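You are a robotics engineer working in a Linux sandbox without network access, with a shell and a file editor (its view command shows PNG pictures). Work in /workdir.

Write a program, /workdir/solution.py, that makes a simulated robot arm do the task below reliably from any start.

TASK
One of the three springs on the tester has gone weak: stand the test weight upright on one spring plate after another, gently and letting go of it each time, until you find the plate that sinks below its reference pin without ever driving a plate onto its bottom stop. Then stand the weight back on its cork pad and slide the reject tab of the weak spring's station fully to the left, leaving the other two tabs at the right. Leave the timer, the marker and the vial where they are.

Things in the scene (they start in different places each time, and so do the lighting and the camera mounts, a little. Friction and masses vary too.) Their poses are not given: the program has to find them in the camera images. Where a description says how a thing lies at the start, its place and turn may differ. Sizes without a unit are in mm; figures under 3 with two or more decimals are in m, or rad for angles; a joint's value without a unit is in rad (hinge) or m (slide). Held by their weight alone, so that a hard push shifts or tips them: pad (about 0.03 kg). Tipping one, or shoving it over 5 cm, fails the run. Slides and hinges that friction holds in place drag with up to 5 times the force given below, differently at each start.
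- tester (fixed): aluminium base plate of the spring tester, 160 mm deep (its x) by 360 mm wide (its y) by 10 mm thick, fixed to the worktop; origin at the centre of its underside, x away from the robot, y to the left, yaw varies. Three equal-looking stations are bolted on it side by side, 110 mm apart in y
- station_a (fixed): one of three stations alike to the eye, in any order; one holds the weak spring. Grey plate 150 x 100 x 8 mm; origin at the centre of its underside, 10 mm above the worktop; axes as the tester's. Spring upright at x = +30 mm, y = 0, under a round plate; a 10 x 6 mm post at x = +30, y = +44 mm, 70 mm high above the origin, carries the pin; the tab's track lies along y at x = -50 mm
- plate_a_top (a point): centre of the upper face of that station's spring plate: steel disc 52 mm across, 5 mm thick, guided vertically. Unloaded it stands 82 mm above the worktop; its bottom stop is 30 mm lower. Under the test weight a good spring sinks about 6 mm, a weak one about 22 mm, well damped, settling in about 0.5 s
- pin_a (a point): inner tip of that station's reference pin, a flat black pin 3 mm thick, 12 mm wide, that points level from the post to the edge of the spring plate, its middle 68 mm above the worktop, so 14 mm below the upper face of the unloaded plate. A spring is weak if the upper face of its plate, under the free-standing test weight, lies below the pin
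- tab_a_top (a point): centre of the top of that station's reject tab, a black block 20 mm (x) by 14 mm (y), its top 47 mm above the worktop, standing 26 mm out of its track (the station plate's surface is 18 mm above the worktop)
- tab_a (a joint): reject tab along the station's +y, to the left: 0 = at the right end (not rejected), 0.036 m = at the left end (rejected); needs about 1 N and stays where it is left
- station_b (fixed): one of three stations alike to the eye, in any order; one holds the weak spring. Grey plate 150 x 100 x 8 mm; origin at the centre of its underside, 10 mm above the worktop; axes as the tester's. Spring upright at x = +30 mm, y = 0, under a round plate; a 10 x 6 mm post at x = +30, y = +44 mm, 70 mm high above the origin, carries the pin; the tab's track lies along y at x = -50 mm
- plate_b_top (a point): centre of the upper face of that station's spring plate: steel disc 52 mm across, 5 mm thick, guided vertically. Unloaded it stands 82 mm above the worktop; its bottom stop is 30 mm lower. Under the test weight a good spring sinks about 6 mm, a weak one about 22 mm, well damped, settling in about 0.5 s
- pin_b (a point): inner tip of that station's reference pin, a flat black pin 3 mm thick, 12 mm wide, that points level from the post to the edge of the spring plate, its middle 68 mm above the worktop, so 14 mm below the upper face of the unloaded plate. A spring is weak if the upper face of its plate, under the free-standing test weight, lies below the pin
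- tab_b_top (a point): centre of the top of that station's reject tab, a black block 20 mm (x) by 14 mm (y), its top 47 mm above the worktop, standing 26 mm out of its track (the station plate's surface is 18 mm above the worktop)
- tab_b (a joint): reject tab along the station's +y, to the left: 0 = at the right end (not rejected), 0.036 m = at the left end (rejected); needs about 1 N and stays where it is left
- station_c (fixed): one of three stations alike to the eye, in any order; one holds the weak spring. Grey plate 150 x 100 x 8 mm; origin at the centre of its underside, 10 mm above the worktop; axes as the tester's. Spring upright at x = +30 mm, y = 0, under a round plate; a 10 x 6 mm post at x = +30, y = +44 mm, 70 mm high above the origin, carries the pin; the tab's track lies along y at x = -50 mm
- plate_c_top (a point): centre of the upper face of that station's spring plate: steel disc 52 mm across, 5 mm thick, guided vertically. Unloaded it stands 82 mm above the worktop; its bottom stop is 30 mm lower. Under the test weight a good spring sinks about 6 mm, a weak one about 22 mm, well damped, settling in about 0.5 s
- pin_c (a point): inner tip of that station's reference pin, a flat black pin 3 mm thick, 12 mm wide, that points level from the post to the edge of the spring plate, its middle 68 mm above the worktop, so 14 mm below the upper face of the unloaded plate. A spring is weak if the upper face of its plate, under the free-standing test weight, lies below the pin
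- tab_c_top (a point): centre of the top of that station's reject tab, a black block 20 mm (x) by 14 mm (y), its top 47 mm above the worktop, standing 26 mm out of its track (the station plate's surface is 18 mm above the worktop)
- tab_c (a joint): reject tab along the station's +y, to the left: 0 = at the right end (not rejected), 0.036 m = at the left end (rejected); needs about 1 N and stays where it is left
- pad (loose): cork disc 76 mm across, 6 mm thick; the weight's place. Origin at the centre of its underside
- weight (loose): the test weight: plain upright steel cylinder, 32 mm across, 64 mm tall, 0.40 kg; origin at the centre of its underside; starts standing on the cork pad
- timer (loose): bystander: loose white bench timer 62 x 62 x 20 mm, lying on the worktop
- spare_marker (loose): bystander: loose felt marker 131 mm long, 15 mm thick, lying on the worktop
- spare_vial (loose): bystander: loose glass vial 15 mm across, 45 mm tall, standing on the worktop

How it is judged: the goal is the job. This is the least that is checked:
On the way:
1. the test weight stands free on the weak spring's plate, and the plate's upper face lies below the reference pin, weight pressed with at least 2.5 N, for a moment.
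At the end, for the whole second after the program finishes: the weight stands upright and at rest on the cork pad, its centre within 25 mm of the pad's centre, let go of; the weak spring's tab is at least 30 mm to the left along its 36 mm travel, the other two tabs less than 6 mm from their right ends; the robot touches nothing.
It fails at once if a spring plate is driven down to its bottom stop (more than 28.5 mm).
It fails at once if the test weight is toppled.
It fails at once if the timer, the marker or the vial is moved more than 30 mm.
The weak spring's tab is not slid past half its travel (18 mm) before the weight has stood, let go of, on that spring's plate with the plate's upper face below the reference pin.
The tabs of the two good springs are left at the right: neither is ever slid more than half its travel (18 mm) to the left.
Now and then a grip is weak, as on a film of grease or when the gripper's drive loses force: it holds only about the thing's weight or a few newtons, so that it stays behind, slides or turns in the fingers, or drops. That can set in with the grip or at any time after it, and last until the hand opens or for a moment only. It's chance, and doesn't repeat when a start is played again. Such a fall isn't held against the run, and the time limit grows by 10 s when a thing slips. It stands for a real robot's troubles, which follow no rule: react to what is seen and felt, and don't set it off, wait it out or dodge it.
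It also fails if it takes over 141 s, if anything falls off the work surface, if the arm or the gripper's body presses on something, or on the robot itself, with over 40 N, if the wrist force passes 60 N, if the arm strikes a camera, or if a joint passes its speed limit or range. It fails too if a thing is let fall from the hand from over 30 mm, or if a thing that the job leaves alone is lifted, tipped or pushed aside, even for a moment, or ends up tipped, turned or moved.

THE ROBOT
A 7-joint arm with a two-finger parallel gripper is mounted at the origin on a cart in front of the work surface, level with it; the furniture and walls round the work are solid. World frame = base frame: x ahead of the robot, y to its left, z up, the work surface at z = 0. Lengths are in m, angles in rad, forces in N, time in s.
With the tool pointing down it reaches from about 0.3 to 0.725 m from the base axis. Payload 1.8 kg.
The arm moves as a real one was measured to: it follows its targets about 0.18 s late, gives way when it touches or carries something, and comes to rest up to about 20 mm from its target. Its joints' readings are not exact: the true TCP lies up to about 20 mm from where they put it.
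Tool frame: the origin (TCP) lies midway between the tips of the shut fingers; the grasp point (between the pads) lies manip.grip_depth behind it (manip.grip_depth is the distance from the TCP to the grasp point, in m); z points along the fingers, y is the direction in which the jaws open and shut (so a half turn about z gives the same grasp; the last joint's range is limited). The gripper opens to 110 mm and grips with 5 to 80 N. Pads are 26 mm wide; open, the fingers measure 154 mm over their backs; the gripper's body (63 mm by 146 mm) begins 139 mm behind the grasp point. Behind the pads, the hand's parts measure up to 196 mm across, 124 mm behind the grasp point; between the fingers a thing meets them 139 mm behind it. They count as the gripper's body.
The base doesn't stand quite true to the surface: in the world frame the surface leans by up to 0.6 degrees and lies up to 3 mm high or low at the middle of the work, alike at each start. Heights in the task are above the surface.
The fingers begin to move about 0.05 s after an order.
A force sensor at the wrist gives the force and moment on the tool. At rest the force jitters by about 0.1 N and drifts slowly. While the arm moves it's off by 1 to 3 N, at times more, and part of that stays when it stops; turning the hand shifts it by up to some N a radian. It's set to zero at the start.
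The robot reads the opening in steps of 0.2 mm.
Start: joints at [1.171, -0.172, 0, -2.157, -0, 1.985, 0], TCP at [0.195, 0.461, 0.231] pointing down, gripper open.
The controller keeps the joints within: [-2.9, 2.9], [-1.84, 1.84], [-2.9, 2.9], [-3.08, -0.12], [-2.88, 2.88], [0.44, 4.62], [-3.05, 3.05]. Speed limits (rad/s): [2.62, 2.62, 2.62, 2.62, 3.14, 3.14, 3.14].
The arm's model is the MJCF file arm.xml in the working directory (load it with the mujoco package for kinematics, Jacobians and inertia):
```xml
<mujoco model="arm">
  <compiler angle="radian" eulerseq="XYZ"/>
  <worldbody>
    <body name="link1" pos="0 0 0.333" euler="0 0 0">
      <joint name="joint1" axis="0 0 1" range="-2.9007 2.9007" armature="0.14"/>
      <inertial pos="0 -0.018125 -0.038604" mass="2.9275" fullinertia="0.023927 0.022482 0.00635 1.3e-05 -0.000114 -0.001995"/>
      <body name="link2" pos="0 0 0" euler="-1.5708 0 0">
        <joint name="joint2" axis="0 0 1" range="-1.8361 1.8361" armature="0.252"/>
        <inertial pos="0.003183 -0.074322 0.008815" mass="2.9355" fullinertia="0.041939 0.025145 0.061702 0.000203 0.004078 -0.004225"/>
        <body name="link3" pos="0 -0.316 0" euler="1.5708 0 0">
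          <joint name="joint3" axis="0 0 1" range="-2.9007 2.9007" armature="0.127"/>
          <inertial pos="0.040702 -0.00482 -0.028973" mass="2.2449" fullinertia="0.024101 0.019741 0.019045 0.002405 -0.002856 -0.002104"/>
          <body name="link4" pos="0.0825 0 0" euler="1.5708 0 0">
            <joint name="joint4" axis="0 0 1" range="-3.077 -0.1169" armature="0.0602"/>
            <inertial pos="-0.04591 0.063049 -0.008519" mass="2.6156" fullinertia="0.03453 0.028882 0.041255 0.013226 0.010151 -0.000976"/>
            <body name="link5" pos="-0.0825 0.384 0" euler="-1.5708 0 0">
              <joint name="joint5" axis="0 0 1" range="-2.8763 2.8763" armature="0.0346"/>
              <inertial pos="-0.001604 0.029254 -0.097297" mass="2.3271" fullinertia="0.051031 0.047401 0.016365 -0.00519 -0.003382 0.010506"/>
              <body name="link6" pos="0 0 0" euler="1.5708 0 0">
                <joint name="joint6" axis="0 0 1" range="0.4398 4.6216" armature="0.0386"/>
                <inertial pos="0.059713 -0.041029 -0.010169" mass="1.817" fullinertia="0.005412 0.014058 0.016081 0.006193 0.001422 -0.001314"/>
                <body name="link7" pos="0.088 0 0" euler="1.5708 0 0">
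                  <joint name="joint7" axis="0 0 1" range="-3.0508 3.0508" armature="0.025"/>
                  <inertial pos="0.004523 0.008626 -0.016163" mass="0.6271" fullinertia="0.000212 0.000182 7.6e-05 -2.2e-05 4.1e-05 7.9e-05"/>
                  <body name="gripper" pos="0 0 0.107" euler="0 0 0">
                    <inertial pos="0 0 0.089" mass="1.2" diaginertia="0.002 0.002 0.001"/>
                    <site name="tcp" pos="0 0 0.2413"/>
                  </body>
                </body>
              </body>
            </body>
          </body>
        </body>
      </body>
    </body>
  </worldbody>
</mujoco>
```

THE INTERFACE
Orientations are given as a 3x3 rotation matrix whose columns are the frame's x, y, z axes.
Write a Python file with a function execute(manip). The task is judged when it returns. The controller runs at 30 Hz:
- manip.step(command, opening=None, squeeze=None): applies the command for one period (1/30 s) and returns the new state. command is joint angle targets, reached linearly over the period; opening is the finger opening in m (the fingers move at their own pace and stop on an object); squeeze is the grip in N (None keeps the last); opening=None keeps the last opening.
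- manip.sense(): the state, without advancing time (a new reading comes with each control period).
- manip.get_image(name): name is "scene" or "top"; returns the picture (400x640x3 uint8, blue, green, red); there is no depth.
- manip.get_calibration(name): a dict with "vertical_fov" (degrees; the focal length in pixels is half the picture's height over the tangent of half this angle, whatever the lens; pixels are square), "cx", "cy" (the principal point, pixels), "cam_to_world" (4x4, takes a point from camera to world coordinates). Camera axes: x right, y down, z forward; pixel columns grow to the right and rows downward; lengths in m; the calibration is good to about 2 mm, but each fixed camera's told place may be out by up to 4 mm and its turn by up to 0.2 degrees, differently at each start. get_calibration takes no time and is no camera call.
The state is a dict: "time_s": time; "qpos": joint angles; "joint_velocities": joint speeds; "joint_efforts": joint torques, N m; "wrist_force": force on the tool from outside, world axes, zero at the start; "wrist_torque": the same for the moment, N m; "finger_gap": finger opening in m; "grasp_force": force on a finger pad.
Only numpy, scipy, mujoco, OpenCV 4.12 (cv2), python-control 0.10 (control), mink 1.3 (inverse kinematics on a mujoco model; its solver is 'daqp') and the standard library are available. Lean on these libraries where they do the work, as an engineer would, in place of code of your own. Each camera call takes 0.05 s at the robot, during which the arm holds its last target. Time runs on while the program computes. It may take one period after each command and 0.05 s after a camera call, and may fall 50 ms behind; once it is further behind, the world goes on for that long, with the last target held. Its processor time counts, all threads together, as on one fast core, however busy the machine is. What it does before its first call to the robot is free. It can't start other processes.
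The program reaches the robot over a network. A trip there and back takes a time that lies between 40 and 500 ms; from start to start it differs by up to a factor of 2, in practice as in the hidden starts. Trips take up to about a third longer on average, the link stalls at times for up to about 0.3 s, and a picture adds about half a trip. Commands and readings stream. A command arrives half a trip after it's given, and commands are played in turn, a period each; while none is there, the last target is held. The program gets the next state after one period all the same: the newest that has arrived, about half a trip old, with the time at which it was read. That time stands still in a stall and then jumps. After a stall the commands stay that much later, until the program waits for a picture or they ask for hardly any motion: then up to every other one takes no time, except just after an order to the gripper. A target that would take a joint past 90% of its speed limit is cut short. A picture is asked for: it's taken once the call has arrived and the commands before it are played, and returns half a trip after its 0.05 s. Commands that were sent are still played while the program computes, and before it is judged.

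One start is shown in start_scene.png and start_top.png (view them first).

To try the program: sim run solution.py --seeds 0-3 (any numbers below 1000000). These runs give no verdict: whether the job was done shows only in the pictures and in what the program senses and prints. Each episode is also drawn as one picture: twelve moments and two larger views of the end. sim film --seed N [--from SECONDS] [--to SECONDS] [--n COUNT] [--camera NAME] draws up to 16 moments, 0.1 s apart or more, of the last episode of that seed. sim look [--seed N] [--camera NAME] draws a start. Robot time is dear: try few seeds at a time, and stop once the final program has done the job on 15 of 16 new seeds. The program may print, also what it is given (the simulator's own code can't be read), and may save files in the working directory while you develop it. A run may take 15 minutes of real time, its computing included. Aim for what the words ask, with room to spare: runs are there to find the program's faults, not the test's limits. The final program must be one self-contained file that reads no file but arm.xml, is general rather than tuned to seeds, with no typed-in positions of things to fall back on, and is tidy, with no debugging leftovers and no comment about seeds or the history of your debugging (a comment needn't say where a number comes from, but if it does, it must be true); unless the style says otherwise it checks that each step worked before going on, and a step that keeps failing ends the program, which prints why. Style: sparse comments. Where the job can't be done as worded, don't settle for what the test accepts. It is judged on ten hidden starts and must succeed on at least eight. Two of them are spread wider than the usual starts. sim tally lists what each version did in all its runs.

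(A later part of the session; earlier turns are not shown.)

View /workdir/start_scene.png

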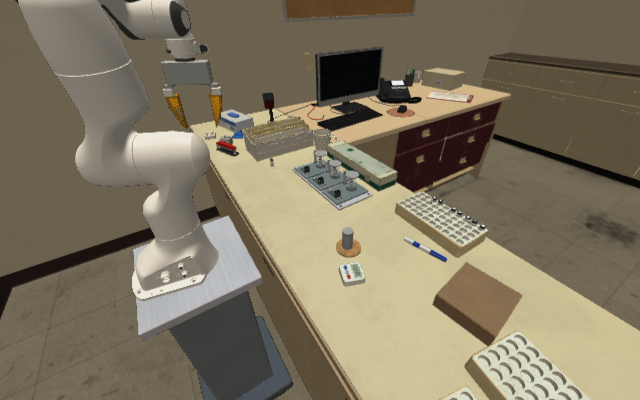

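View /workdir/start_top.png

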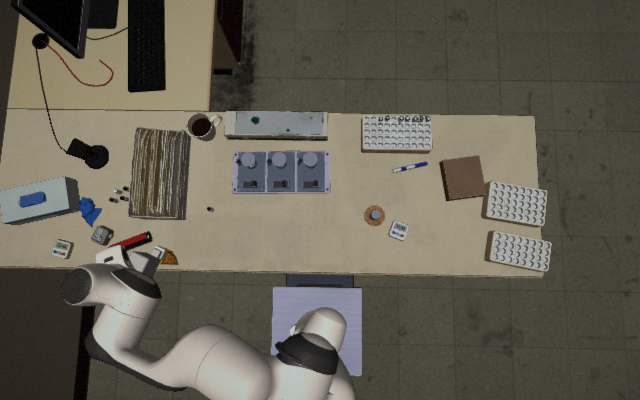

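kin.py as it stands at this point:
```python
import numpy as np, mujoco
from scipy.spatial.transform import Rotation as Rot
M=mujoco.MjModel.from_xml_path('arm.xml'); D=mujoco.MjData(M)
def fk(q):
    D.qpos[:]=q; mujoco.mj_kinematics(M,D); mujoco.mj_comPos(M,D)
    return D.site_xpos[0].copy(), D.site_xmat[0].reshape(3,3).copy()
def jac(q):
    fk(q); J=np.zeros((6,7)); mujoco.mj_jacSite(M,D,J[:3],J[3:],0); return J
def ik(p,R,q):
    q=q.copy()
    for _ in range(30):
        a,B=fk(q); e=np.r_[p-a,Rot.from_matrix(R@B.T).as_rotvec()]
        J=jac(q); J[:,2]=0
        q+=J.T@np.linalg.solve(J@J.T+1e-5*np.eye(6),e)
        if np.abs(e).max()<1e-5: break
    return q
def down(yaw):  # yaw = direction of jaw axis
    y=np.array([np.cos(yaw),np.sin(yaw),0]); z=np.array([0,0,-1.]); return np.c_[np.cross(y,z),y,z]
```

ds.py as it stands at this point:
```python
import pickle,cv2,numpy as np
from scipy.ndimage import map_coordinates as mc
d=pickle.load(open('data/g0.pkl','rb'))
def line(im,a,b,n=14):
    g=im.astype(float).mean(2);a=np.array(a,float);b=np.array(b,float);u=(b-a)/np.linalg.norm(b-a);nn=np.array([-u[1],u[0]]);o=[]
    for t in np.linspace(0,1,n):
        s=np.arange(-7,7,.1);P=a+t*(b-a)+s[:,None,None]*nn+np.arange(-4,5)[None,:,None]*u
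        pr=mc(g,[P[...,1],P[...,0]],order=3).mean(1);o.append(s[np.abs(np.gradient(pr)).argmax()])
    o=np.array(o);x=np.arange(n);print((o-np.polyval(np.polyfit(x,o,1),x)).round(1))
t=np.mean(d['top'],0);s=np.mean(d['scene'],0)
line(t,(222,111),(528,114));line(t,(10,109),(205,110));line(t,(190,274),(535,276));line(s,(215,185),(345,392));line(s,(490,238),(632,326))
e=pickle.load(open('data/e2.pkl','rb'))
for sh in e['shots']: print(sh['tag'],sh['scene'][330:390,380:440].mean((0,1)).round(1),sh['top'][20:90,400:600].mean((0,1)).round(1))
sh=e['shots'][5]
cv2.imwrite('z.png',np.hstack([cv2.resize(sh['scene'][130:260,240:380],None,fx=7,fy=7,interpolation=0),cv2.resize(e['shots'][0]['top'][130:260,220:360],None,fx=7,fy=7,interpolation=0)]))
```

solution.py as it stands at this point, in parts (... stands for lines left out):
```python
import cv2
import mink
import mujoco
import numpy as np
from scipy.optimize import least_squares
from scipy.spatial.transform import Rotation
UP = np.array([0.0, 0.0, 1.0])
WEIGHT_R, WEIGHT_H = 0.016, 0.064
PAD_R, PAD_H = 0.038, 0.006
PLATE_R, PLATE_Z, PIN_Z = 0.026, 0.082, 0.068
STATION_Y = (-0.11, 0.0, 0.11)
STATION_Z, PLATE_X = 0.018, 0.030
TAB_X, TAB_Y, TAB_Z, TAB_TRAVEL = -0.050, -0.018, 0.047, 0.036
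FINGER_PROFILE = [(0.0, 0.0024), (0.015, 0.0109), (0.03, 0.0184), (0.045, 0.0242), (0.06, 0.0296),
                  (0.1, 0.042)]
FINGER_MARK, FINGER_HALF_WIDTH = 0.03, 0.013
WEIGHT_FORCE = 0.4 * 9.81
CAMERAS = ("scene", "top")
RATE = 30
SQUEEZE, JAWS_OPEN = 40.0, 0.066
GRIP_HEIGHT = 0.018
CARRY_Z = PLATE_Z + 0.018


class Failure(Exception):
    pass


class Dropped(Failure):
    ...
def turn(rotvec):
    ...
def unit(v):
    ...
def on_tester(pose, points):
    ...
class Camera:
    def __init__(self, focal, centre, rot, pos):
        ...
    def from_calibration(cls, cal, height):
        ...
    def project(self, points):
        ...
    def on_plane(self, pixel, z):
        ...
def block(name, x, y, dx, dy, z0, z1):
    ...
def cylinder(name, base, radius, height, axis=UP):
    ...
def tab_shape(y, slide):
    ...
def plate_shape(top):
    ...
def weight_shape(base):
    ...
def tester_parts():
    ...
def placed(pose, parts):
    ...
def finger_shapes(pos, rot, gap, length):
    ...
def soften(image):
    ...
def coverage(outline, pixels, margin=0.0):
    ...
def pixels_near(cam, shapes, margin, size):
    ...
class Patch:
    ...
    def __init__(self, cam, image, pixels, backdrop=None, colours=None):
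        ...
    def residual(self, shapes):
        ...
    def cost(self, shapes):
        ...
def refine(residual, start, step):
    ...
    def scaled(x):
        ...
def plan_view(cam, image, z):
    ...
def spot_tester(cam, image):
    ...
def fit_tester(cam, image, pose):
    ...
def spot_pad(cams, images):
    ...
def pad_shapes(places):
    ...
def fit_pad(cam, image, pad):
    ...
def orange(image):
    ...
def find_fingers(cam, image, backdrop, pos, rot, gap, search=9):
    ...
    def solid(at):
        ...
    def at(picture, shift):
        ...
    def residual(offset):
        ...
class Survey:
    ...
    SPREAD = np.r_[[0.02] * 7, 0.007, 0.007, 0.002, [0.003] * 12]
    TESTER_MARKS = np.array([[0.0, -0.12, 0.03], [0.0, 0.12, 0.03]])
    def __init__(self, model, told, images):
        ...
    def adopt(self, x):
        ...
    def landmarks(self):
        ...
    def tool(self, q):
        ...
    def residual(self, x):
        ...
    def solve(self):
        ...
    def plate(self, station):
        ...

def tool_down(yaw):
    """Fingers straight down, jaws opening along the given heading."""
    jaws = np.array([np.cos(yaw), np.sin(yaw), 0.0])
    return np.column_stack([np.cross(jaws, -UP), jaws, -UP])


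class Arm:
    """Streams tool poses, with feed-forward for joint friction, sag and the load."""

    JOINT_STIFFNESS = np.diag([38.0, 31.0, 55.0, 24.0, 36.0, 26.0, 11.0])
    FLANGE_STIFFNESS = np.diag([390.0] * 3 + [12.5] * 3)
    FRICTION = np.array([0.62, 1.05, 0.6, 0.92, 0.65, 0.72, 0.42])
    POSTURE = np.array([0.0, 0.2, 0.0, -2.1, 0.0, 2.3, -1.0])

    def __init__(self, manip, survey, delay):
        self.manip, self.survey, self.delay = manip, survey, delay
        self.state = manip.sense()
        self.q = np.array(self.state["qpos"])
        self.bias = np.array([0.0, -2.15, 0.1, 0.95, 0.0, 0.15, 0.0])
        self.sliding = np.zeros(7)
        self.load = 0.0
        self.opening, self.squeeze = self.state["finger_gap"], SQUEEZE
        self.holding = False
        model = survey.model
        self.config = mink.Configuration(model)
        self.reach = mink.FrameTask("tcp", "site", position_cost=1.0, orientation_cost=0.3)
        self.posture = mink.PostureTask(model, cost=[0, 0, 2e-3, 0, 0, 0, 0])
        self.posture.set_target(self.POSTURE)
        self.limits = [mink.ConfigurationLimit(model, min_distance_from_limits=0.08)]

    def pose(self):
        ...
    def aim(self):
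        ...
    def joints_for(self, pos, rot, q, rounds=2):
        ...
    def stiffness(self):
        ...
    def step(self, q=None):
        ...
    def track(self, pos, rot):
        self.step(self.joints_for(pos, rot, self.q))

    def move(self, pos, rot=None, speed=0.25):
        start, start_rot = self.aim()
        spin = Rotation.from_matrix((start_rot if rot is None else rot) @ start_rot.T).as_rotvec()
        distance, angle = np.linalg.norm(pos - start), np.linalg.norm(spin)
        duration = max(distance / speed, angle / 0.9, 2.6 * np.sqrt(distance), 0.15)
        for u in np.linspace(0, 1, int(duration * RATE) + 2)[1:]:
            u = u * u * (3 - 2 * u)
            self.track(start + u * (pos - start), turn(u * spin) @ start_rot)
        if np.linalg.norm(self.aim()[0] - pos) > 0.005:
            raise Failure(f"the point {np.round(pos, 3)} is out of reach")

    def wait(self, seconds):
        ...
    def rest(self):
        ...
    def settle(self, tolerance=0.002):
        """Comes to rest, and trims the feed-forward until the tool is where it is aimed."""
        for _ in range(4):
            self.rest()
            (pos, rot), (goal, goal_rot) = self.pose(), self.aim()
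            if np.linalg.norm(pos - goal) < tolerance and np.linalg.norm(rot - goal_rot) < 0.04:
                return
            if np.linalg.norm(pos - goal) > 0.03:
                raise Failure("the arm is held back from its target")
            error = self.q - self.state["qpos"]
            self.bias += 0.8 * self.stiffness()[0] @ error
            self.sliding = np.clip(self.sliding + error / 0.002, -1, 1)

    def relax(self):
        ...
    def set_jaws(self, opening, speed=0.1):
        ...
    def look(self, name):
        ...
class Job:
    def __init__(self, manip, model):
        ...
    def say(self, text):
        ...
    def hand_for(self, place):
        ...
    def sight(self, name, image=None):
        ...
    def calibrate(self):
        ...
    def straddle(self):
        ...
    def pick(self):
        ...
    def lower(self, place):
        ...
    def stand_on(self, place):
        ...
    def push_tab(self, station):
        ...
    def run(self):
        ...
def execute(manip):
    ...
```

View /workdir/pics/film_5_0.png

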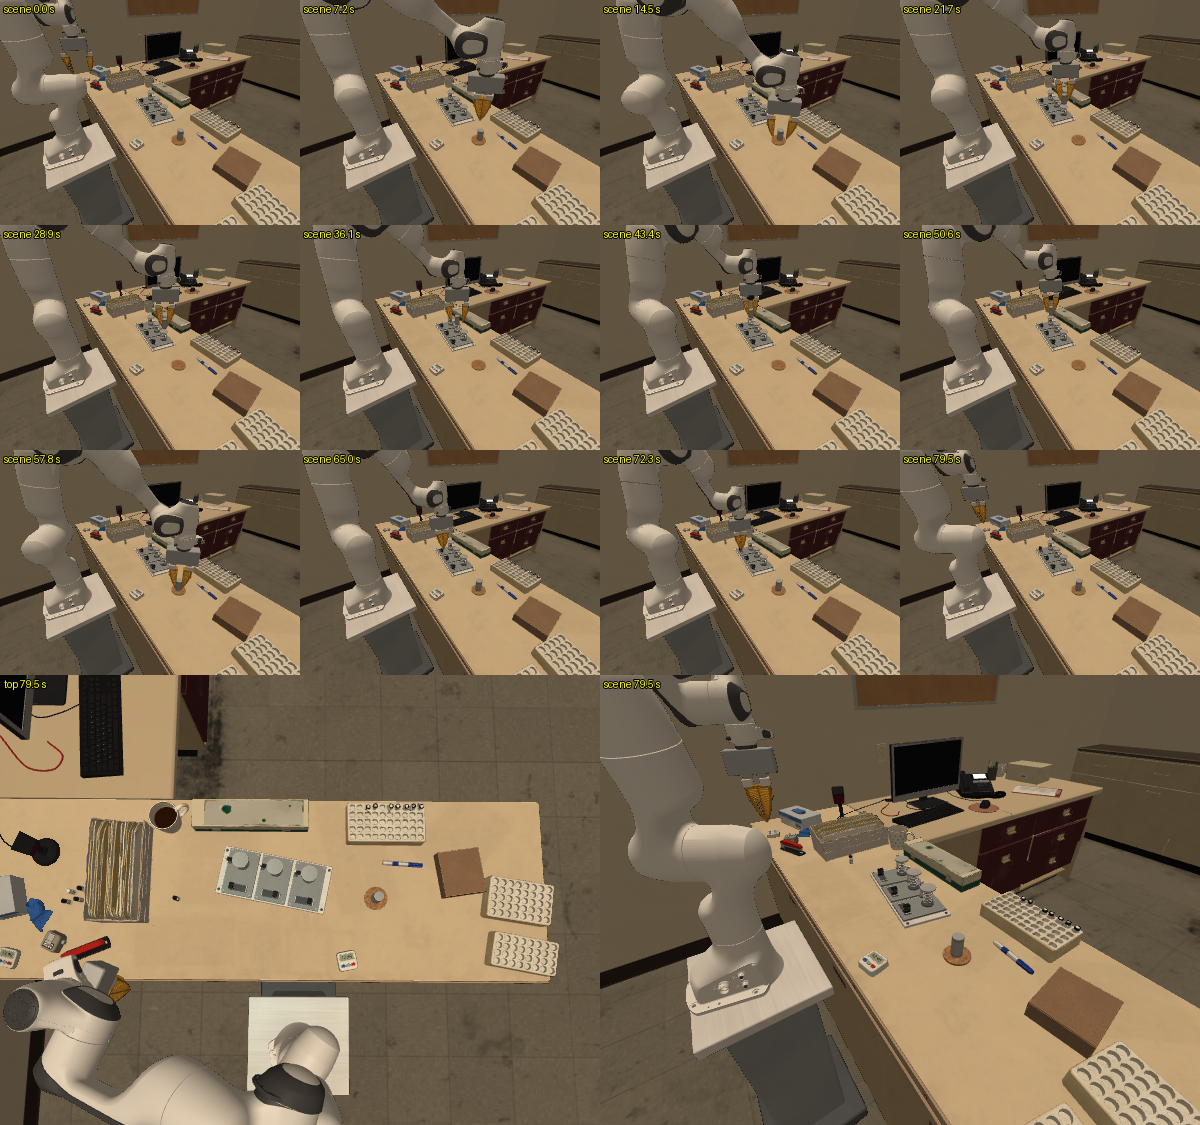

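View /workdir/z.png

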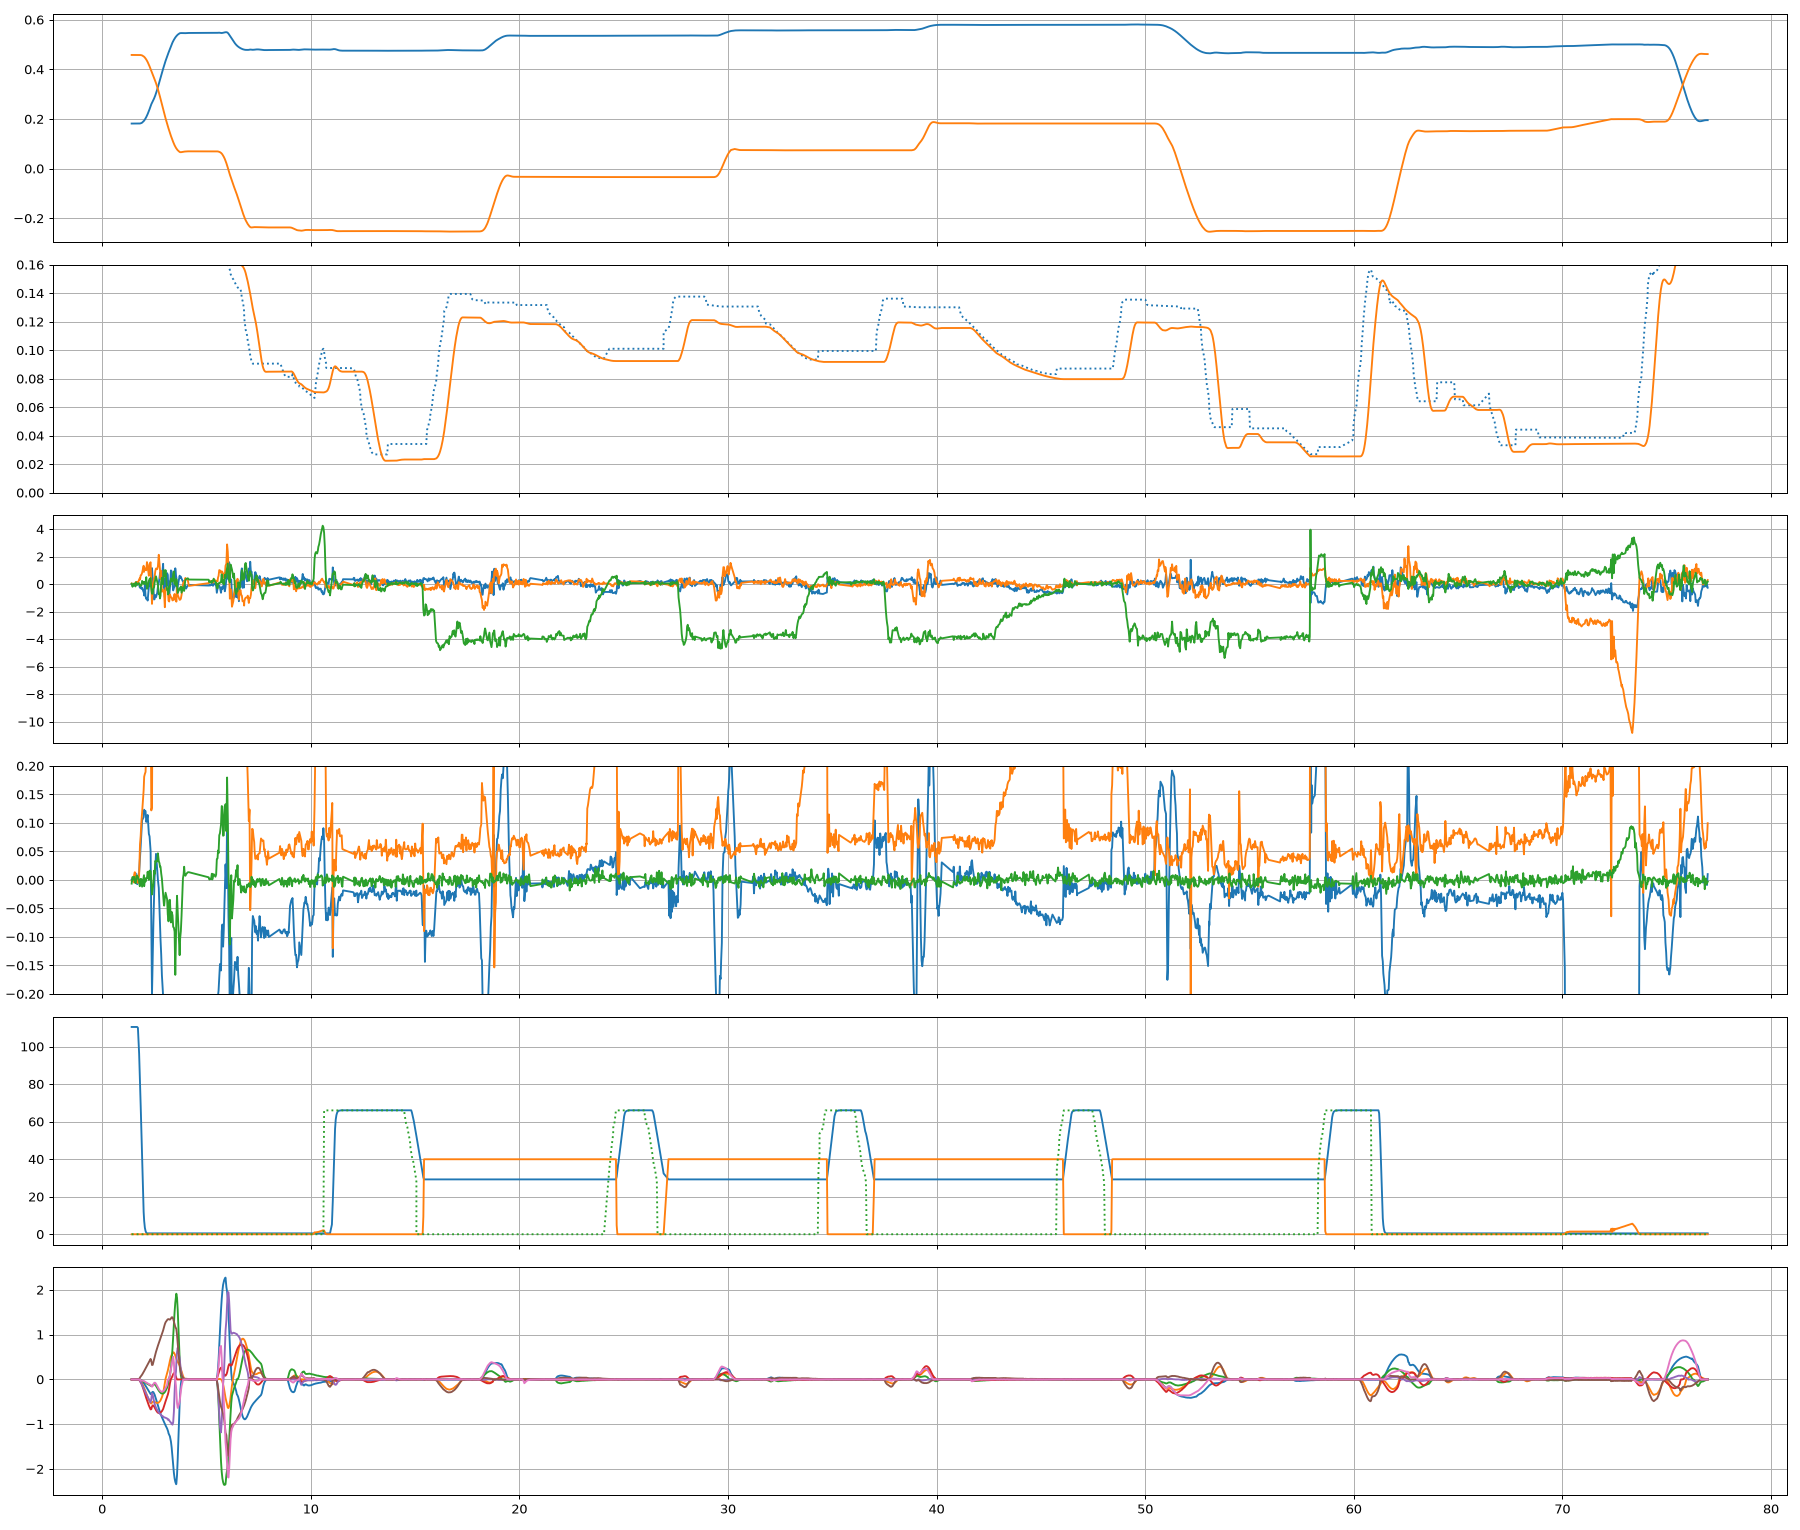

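```bash
cd /workdir; cat > sh.py <<'E'
import pickle,sys
from solution import *
model=mujoco.MjModel.from_xml_path('arm.xml')
def load(f):
    d=pickle.load(open(f,'rb'));bg={s['name']:soften(s['im']) for s in d['shots'][:2]}
    S=Survey(model,{n:Camera.from_calibration(d['cal'][n],400) for n in CAMERAS},bg);return d,bg,S
if __name__=='__main__':
    d,bg,S=load(sys.argv[1]);ims=[]
    for s in d['shots'][2:]:
        S.adopt(s['x']);p,R=S.tool(s['s']['qpos']);cam=S.cams[s['name']];K=6;o=cam.project(p)-[26,30]
        v=cv2.warpAffine(s['im'],np.array([[K,0,-o[0]*K],[0,K,-o[1]*K]]),(52*K,60*K),flags=cv2.INTER_CUBIC)
        for nm,P in finger_shapes(p,R,s['s']['finger_gap'],.06): cv2.polylines(v,[cv2.convexHull(((cam.project(P)-o)*K).round().astype(np.int32))],True,(255,0,0),1)
        cv2.putText(v,'%.1f'%s['s']['time_s'],(5,20),0,.7,(0,0,255),2);ims.append(v)
    ims+=[ims[0]*0]*(-len(ims)%6)
    cv2.imwrite('z.png',np.vstack([np.hstack(ims[i:i+6]) for i in range(0,len(ims),6)]))
E
python sh.py data/r_526_81.pkl
cat > id4.py <<'E'
import pickle,glob
from kin import *
np.set_printoptions(precision=3,suppress=True,linewidth=150)
def grav(q):
    D.qpos[:]=q;D.qvel[:]=0;mujoco.mj_forward(M,D);return D.qfrc_bias.copy()
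L=[l[-1] for f in ['data/e2.pkl']+glob.glob('data/r_*') for l in pickle.load(open(f,'rb'))['log']]
L=[s for s in L if np.abs(s['joint_velocities']).max()<.12 and np.linalg.norm(s['wrist_force'][:2])<1]
q=np.array([s['qpos'] for s in L]);v=np.array([s['joint_velocities'] for s in L]);g=np.array([grav(x) for x in q])
lev=np.array([jac(x)[2] for x in q])
tau=np.array([s['joint_efforts'] for s in L])-g+lev*np.array([s['wrist_force'][2] for s in L])[:,None]
for j in range(7):
    m=np.abs(v[:,j])>.008
    for A in (np.c_[np.sign(v[m,j]),np.ones(m.sum())],np.c_[np.sign(v[m,j]),np.ones(m.sum()),g[m,j]]):
        x=np.linalg.lstsq(A,tau[m,j],rcond=None)[0];print(j+1,m.sum(),x,(A@x-tau[m,j]).std().round(2))
E
python id4.py
```

View /workdir/z.png

```text
1 394 [ 0.851 -0.027] 0.38
1 394 [ 0.851 -0.027  0.   ] 0.38
2 595 [ 1.021 -2.084] 0.52
2 595 [ 1.021 -2.098 -0.   ] 0.52
3 381 [0.645 0.118] 0.26
3 381 [0.658 0.12  0.05 ] 0.26
4 437 [0.955 0.866] 0.29
4 437 [0.955 0.857 0.   ] 0.29
5 78 [ 0.726 -0.007] 0.1
5 78 [ 0.735 -0.04   0.067] 0.1
6 664 [0.772 0.118] 0.13
6 664 [ 0.772 -0.094  0.078] 0.13
7 177 [ 0.441 -0.001] 0.03
7 177 [ 0.443 -0.001 -1.218] 0.03
```

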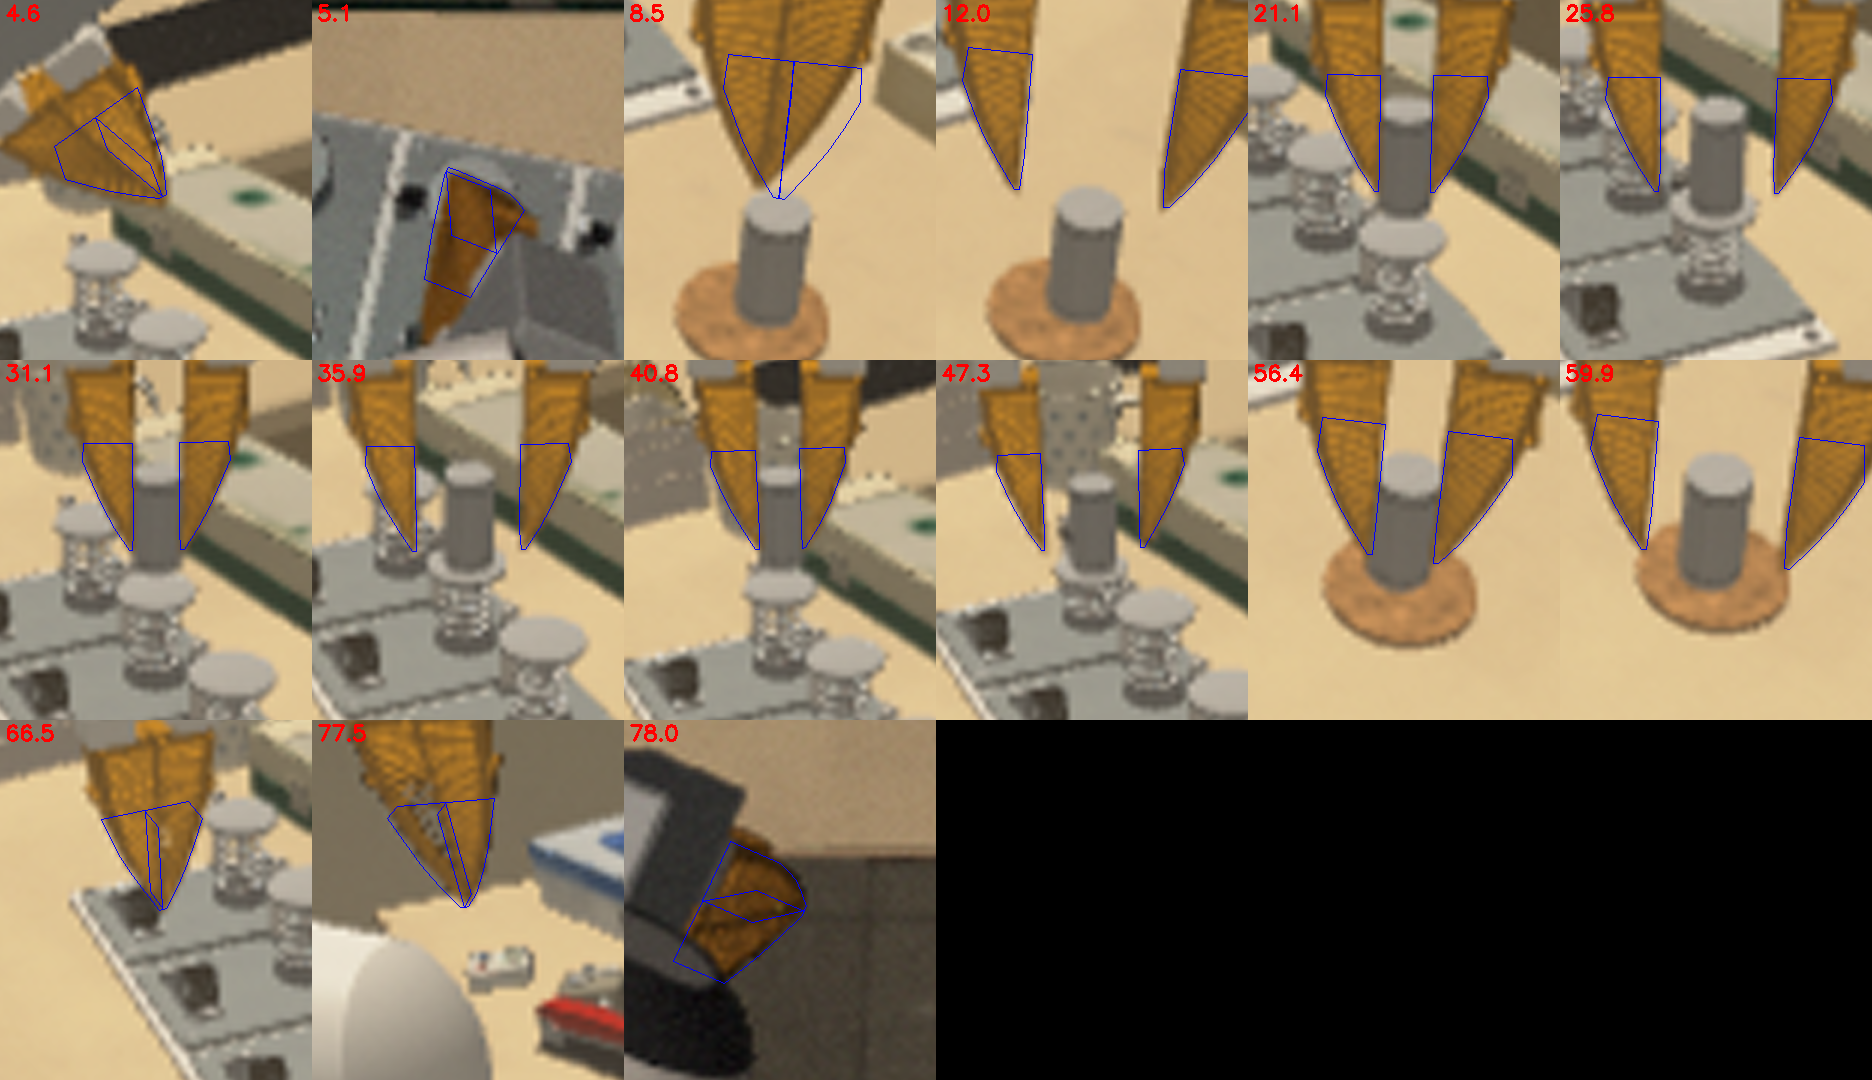

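```bash
cd /workdir; cat >> p1.py <<'E'


def erased(cam, image, shapes):
    """The picture with the shapes painted out."""
    mask = np.zeros(image.shape[:2], np.uint8)
    u, v = pixels_near(cam, shapes, 2, image.shape).T
    mask[v, u] = 1
    return cv2.inpaint(np.clip(image, 0, 255).astype(np.uint8), mask, 2, cv2.INPAINT_TELEA).astype(np.float32)
E
python - <<'E'
import re
s=open('p2.py').read()
s=s.replace("[0.62, 1.05, 0.6, 0.92, 0.65, 0.72, 0.42]","[0.68, 1.0, 0.6, 0.9, 0.68, 0.73, 0.42]").replace("[0.0, -2.15, 0.1, 0.95, 0.0, 0.15, 0.0]","[0.0, -2.1, 0.1, 0.9, 0.0, 0.12, 0.0]")
s=s.replace("    POSTURE = np.array([0.0, 0.2, 0.0, -2.1, 0.0, 2.3, -1.0])\n","")
s=s.replace("cost=[0, 0, 2e-3, 0, 0, 0, 0]","cost=[0, 0, 0.03, 0, 0, 0, 0]").replace("set_target(self.POSTURE)","set_target(np.zeros(7))")
s=s.replace('''        self.step(self.joints_for(pos, rot, self.q))
''','''        goal = self.joints_for(pos, rot, self.q)
        count = int(np.abs(goal - self.q).max() * RATE / JOINT_SPEED) + 1
        for q in np.linspace(self.q, goal, count + 1)[1:]:
            self.step(q)

    def swing(self, goal):
        """Moves straight in joint space."""
        start = self.q
        for u in smooth_ramp(max(1.9 * np.abs(goal - start).max() / JOINT_SPEED, 1.5)):
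            self.step(start + u * (goal - start))
''')
s=s.replace('''        duration = max(distance / speed, angle / 0.9, 2.6 * np.sqrt(distance), 0.15)
        for u in np.linspace(0, 1, int(duration * RATE) + 2)[1:]:
            u = u * u * (3 - 2 * u)
''','''        for u in smooth_ramp(max(distance / speed, angle / 0.7, 0.3 + 3.4 * np.sqrt(distance))):
''')
s=s.replace("class Arm:",'''def smooth_ramp(duration):
    u = np.linspace(0, 1, int(duration * RATE) + 2)[1:]
    return u ** 3 * (10 - 15 * u + 6 * u * u)


class Arm:''')
s=s.replace("self.bias += 0.8","self.bias += 0.6")
open('p2.py','w').write(s)
s=open('p1.py').read()
s=s.replace("RATE = 30\n","RATE, JOINT_SPEED = 30, 1.3\n").replace("PLATE_Z + 0.018","PLATE_Z + 0.024")
open('p1.py','w').write(s)
E
cat > p2b.py <<'E'


class Eyes:
    """Finds the weight, the plates and the tabs by comparison with the first pictures."""

    def __init__(self, survey, backdrop):
        self.survey = survey
        at_start = pad_shapes(np.r_[survey.pad[:2], survey.weight[:2]])
        self.no_pad = {name: erased(cam, backdrop[name], at_start) for name, cam in survey.cams.items()}

    def pad_shape(self):
        return cylinder("pad", self.survey.pad - PAD_H * UP, PAD_R, PAD_H)

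    def patch(self, name, image, region, backdrop, fingers=()):
        cam = self.survey.cams[name]
        pixels = pixels_near(cam, region, 3, image.shape)
        for _, points in fingers:
            pixels = pixels[coverage(cam.project(points), pixels, 1.0) < 0.01]
        return Patch(cam, image, pixels, backdrop, self.survey.colours[name])

    def weight_near(self, image, guess, drops, fingers, plate=None):
        """Base of the upright weight, sought below the guess; None if it is not there.

        With a plate's place given, that plate is fitted too, directly under the weight.
        """
        backdrop = self.no_pad["scene"]
        region = [shape for drop in (drops[0], drops[-1]) for shape in weight_shape(guess - drop * UP)]
        if plate is not None:
            backdrop = erased(self.survey.cams["scene"], backdrop, plate_shape(plate))
            region += plate_shape(plate) + plate_shape(plate - 0.025 * UP)

        def support(base):
            return self.pad_shape() if plate is None else plate_shape(np.append(plate[:2], base[2]))

        def shapes(base):
            return support(base) + weight_shape(base)

        patch = self.patch("scene", image, region, backdrop, fingers)
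        base = min((guess - drop * UP for drop in drops), key=lambda b: patch.cost(shapes(b)))
        base = refine(lambda b: np.r_[patch.residual(shapes(b)), (b - guess)[:2] / 0.001], base, 0.003)
        inside = coverage(patch.cam.project(weight_shape(base)[0][1]), patch.pixels) > 0.9
        misfit = (patch.residual(shapes(base)).reshape(-1, 3)[inside] ** 2).sum(1)
        print('   weight_near',(base-guess)*1e3,inside.sum(),misfit.mean().round(2), patch.cost(shapes(base)), patch.cost(support(base)))
        return base if inside.sum() > 20 and misfit.mean() < 3.0 else None

    def tab_slide(self, images, station):
        pose, y = self.survey.tester, STATION_Y[station]
        ground = (block("station", 0, y, 0.15, 0.10, 0.010, STATION_Z)[1:]
                  + block("track", TAB_X, y, 0.022, 0.052, STATION_Z, 0.020)[1:])
        region = placed(pose, tab_shape(y, 0.0) + tab_shape(y, TAB_TRAVEL / 2) + tab_shape(y, TAB_TRAVEL))
        patches = [self.patch(name, image, region, None) for name, image in images.items()]

        def cost(slide):
            return sum(patch.cost(placed(pose, ground + tab_shape(y, slide))) for patch in patches)

        return min(np.arange(-0.004, TAB_TRAVEL + 0.005, 0.001), key=cost)
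E
cat p1.py p2.py p2b.py p3.py > solution.py
cat > t4.py <<'E'
from sh import *
import time
np.set_printoptions(precision=2,suppress=True)
d,bg,S=load(sys.argv[1]);E=Eyes(S,bg)
for k,s in enumerate(d['shots'][6:14]):
    S.adopt(s['x']);p,R=S.tool(s['s']['qpos']);F=finger_shapes(p,R,s['s']['finger_gap'],.1);im=soften(s['im']);t=time.process_time()
    g=p+R@s['grip'];pl=S.plate(k//2) if k in(1,3,5) else None
    if pl is not None: g[2]=PLATE_Z
    b=E.weight_near(im,g,np.arange(-.004,.03,.002),F,pl);print(k,b*1e3,time.process_time()-t)
    E.weight_near(bg['scene'],g,np.arange(-.004,.03,.002),F,pl)
for im in (bg,{s['name']:soften(s['im']) for s in d['shots'][-2:]}):
  for n in (['top'],['scene'],CAMERAS):
    print(n,[round(E.tab_slide({k:im[k] for k in n},i)*1e3) for i in range(3)])
E
python t4.py data/r_526_81.pkl
```

```text
   weight_near [0.17 0.11 0.04] 97 0.46 89.54281501665882 1285.7771049518283
0 [535.32 -31.78 100.63] 0.017819357000000036
   weight_near [ -0.45   1.73 -29.6 ] 119 6.92 951.1934118910633 1.3256711178285783
   weight_near [-0.04 -0.06 -6.21] 141 0.4 452.84303832060743 2397.5822603422685
1 [535.7  -32.47  75.79] 0.02289889899999986
   weight_near [ -4.39  -0.16 -30.14] 131 5.19 1274.5434297125462 901.4364532279008
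   weight_near [ 0.1  -0.14 -0.27] 58 0.49 52.01047523408334 558.5246522400801
2 [557.21  76.2   99.85] 0.019549947999999873
   weight_near [-0.19  0.14 13.43] 56 3.63 256.2687525298668 1.082033673085835
   weight_near [ 0.06 -0.02 -6.06] 119 0.45 475.46217279429646 1819.7913987191343
3 [557.52  75.42  75.94] 0.02051713700000013
   weight_near [ -3.55  -2.25 -37.59] 116 4.5 1016.9859781815449 898.2326803079975
   weight_near [-0.2  -0.18 -0.29] 53 0.62 49.884892269817094 445.4506907414509
4 [578.84 184.02  99.45] 0.020650908000000356
   weight_near [-0.41 -0.46 26.1 ] 48 1.51 79.74496977882235 0.9752451976291091
   weight_near [ -0.54  -0.65 -21.91] 92 0.39 360.5167954169145 1411.6025681086908
5 [578.37 182.6   60.09] 0.019520267999999952
   weight_near [ 1.86  2.04 -0.12] 94 6.02 881.1210815721956 153.40651189812255
   weight_near [-1.03  0.75 -4.28] 141 0.37 180.7529559141331 1414.0038164005477
6 [ 465.77 -249.46   16.27] 0.021812977999999816
   weight_near [  5.88  -3.45 -10.71] 130 0.2 145.21784510239206 1282.2272373993885
   weight_near [ 0.99  3.27 -7.01] 200 0.29 332.41404310545465 2158.625785310024
7 [ 468.35 -247.      3.58] 0.024978060000000024
   weight_near [ 9.26 -0.16 -5.55] 199 0.17 278.32923405269827 2184.693119422489
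['top'] [1, 2, 2]
['scene'] [1, 2, 0]
('scene', 'top') [1, 2, 0]
['top'] [1, 2, 34]
['scene'] [1, 2, 33]
('scene', 'top') [1, 2, 34]
```

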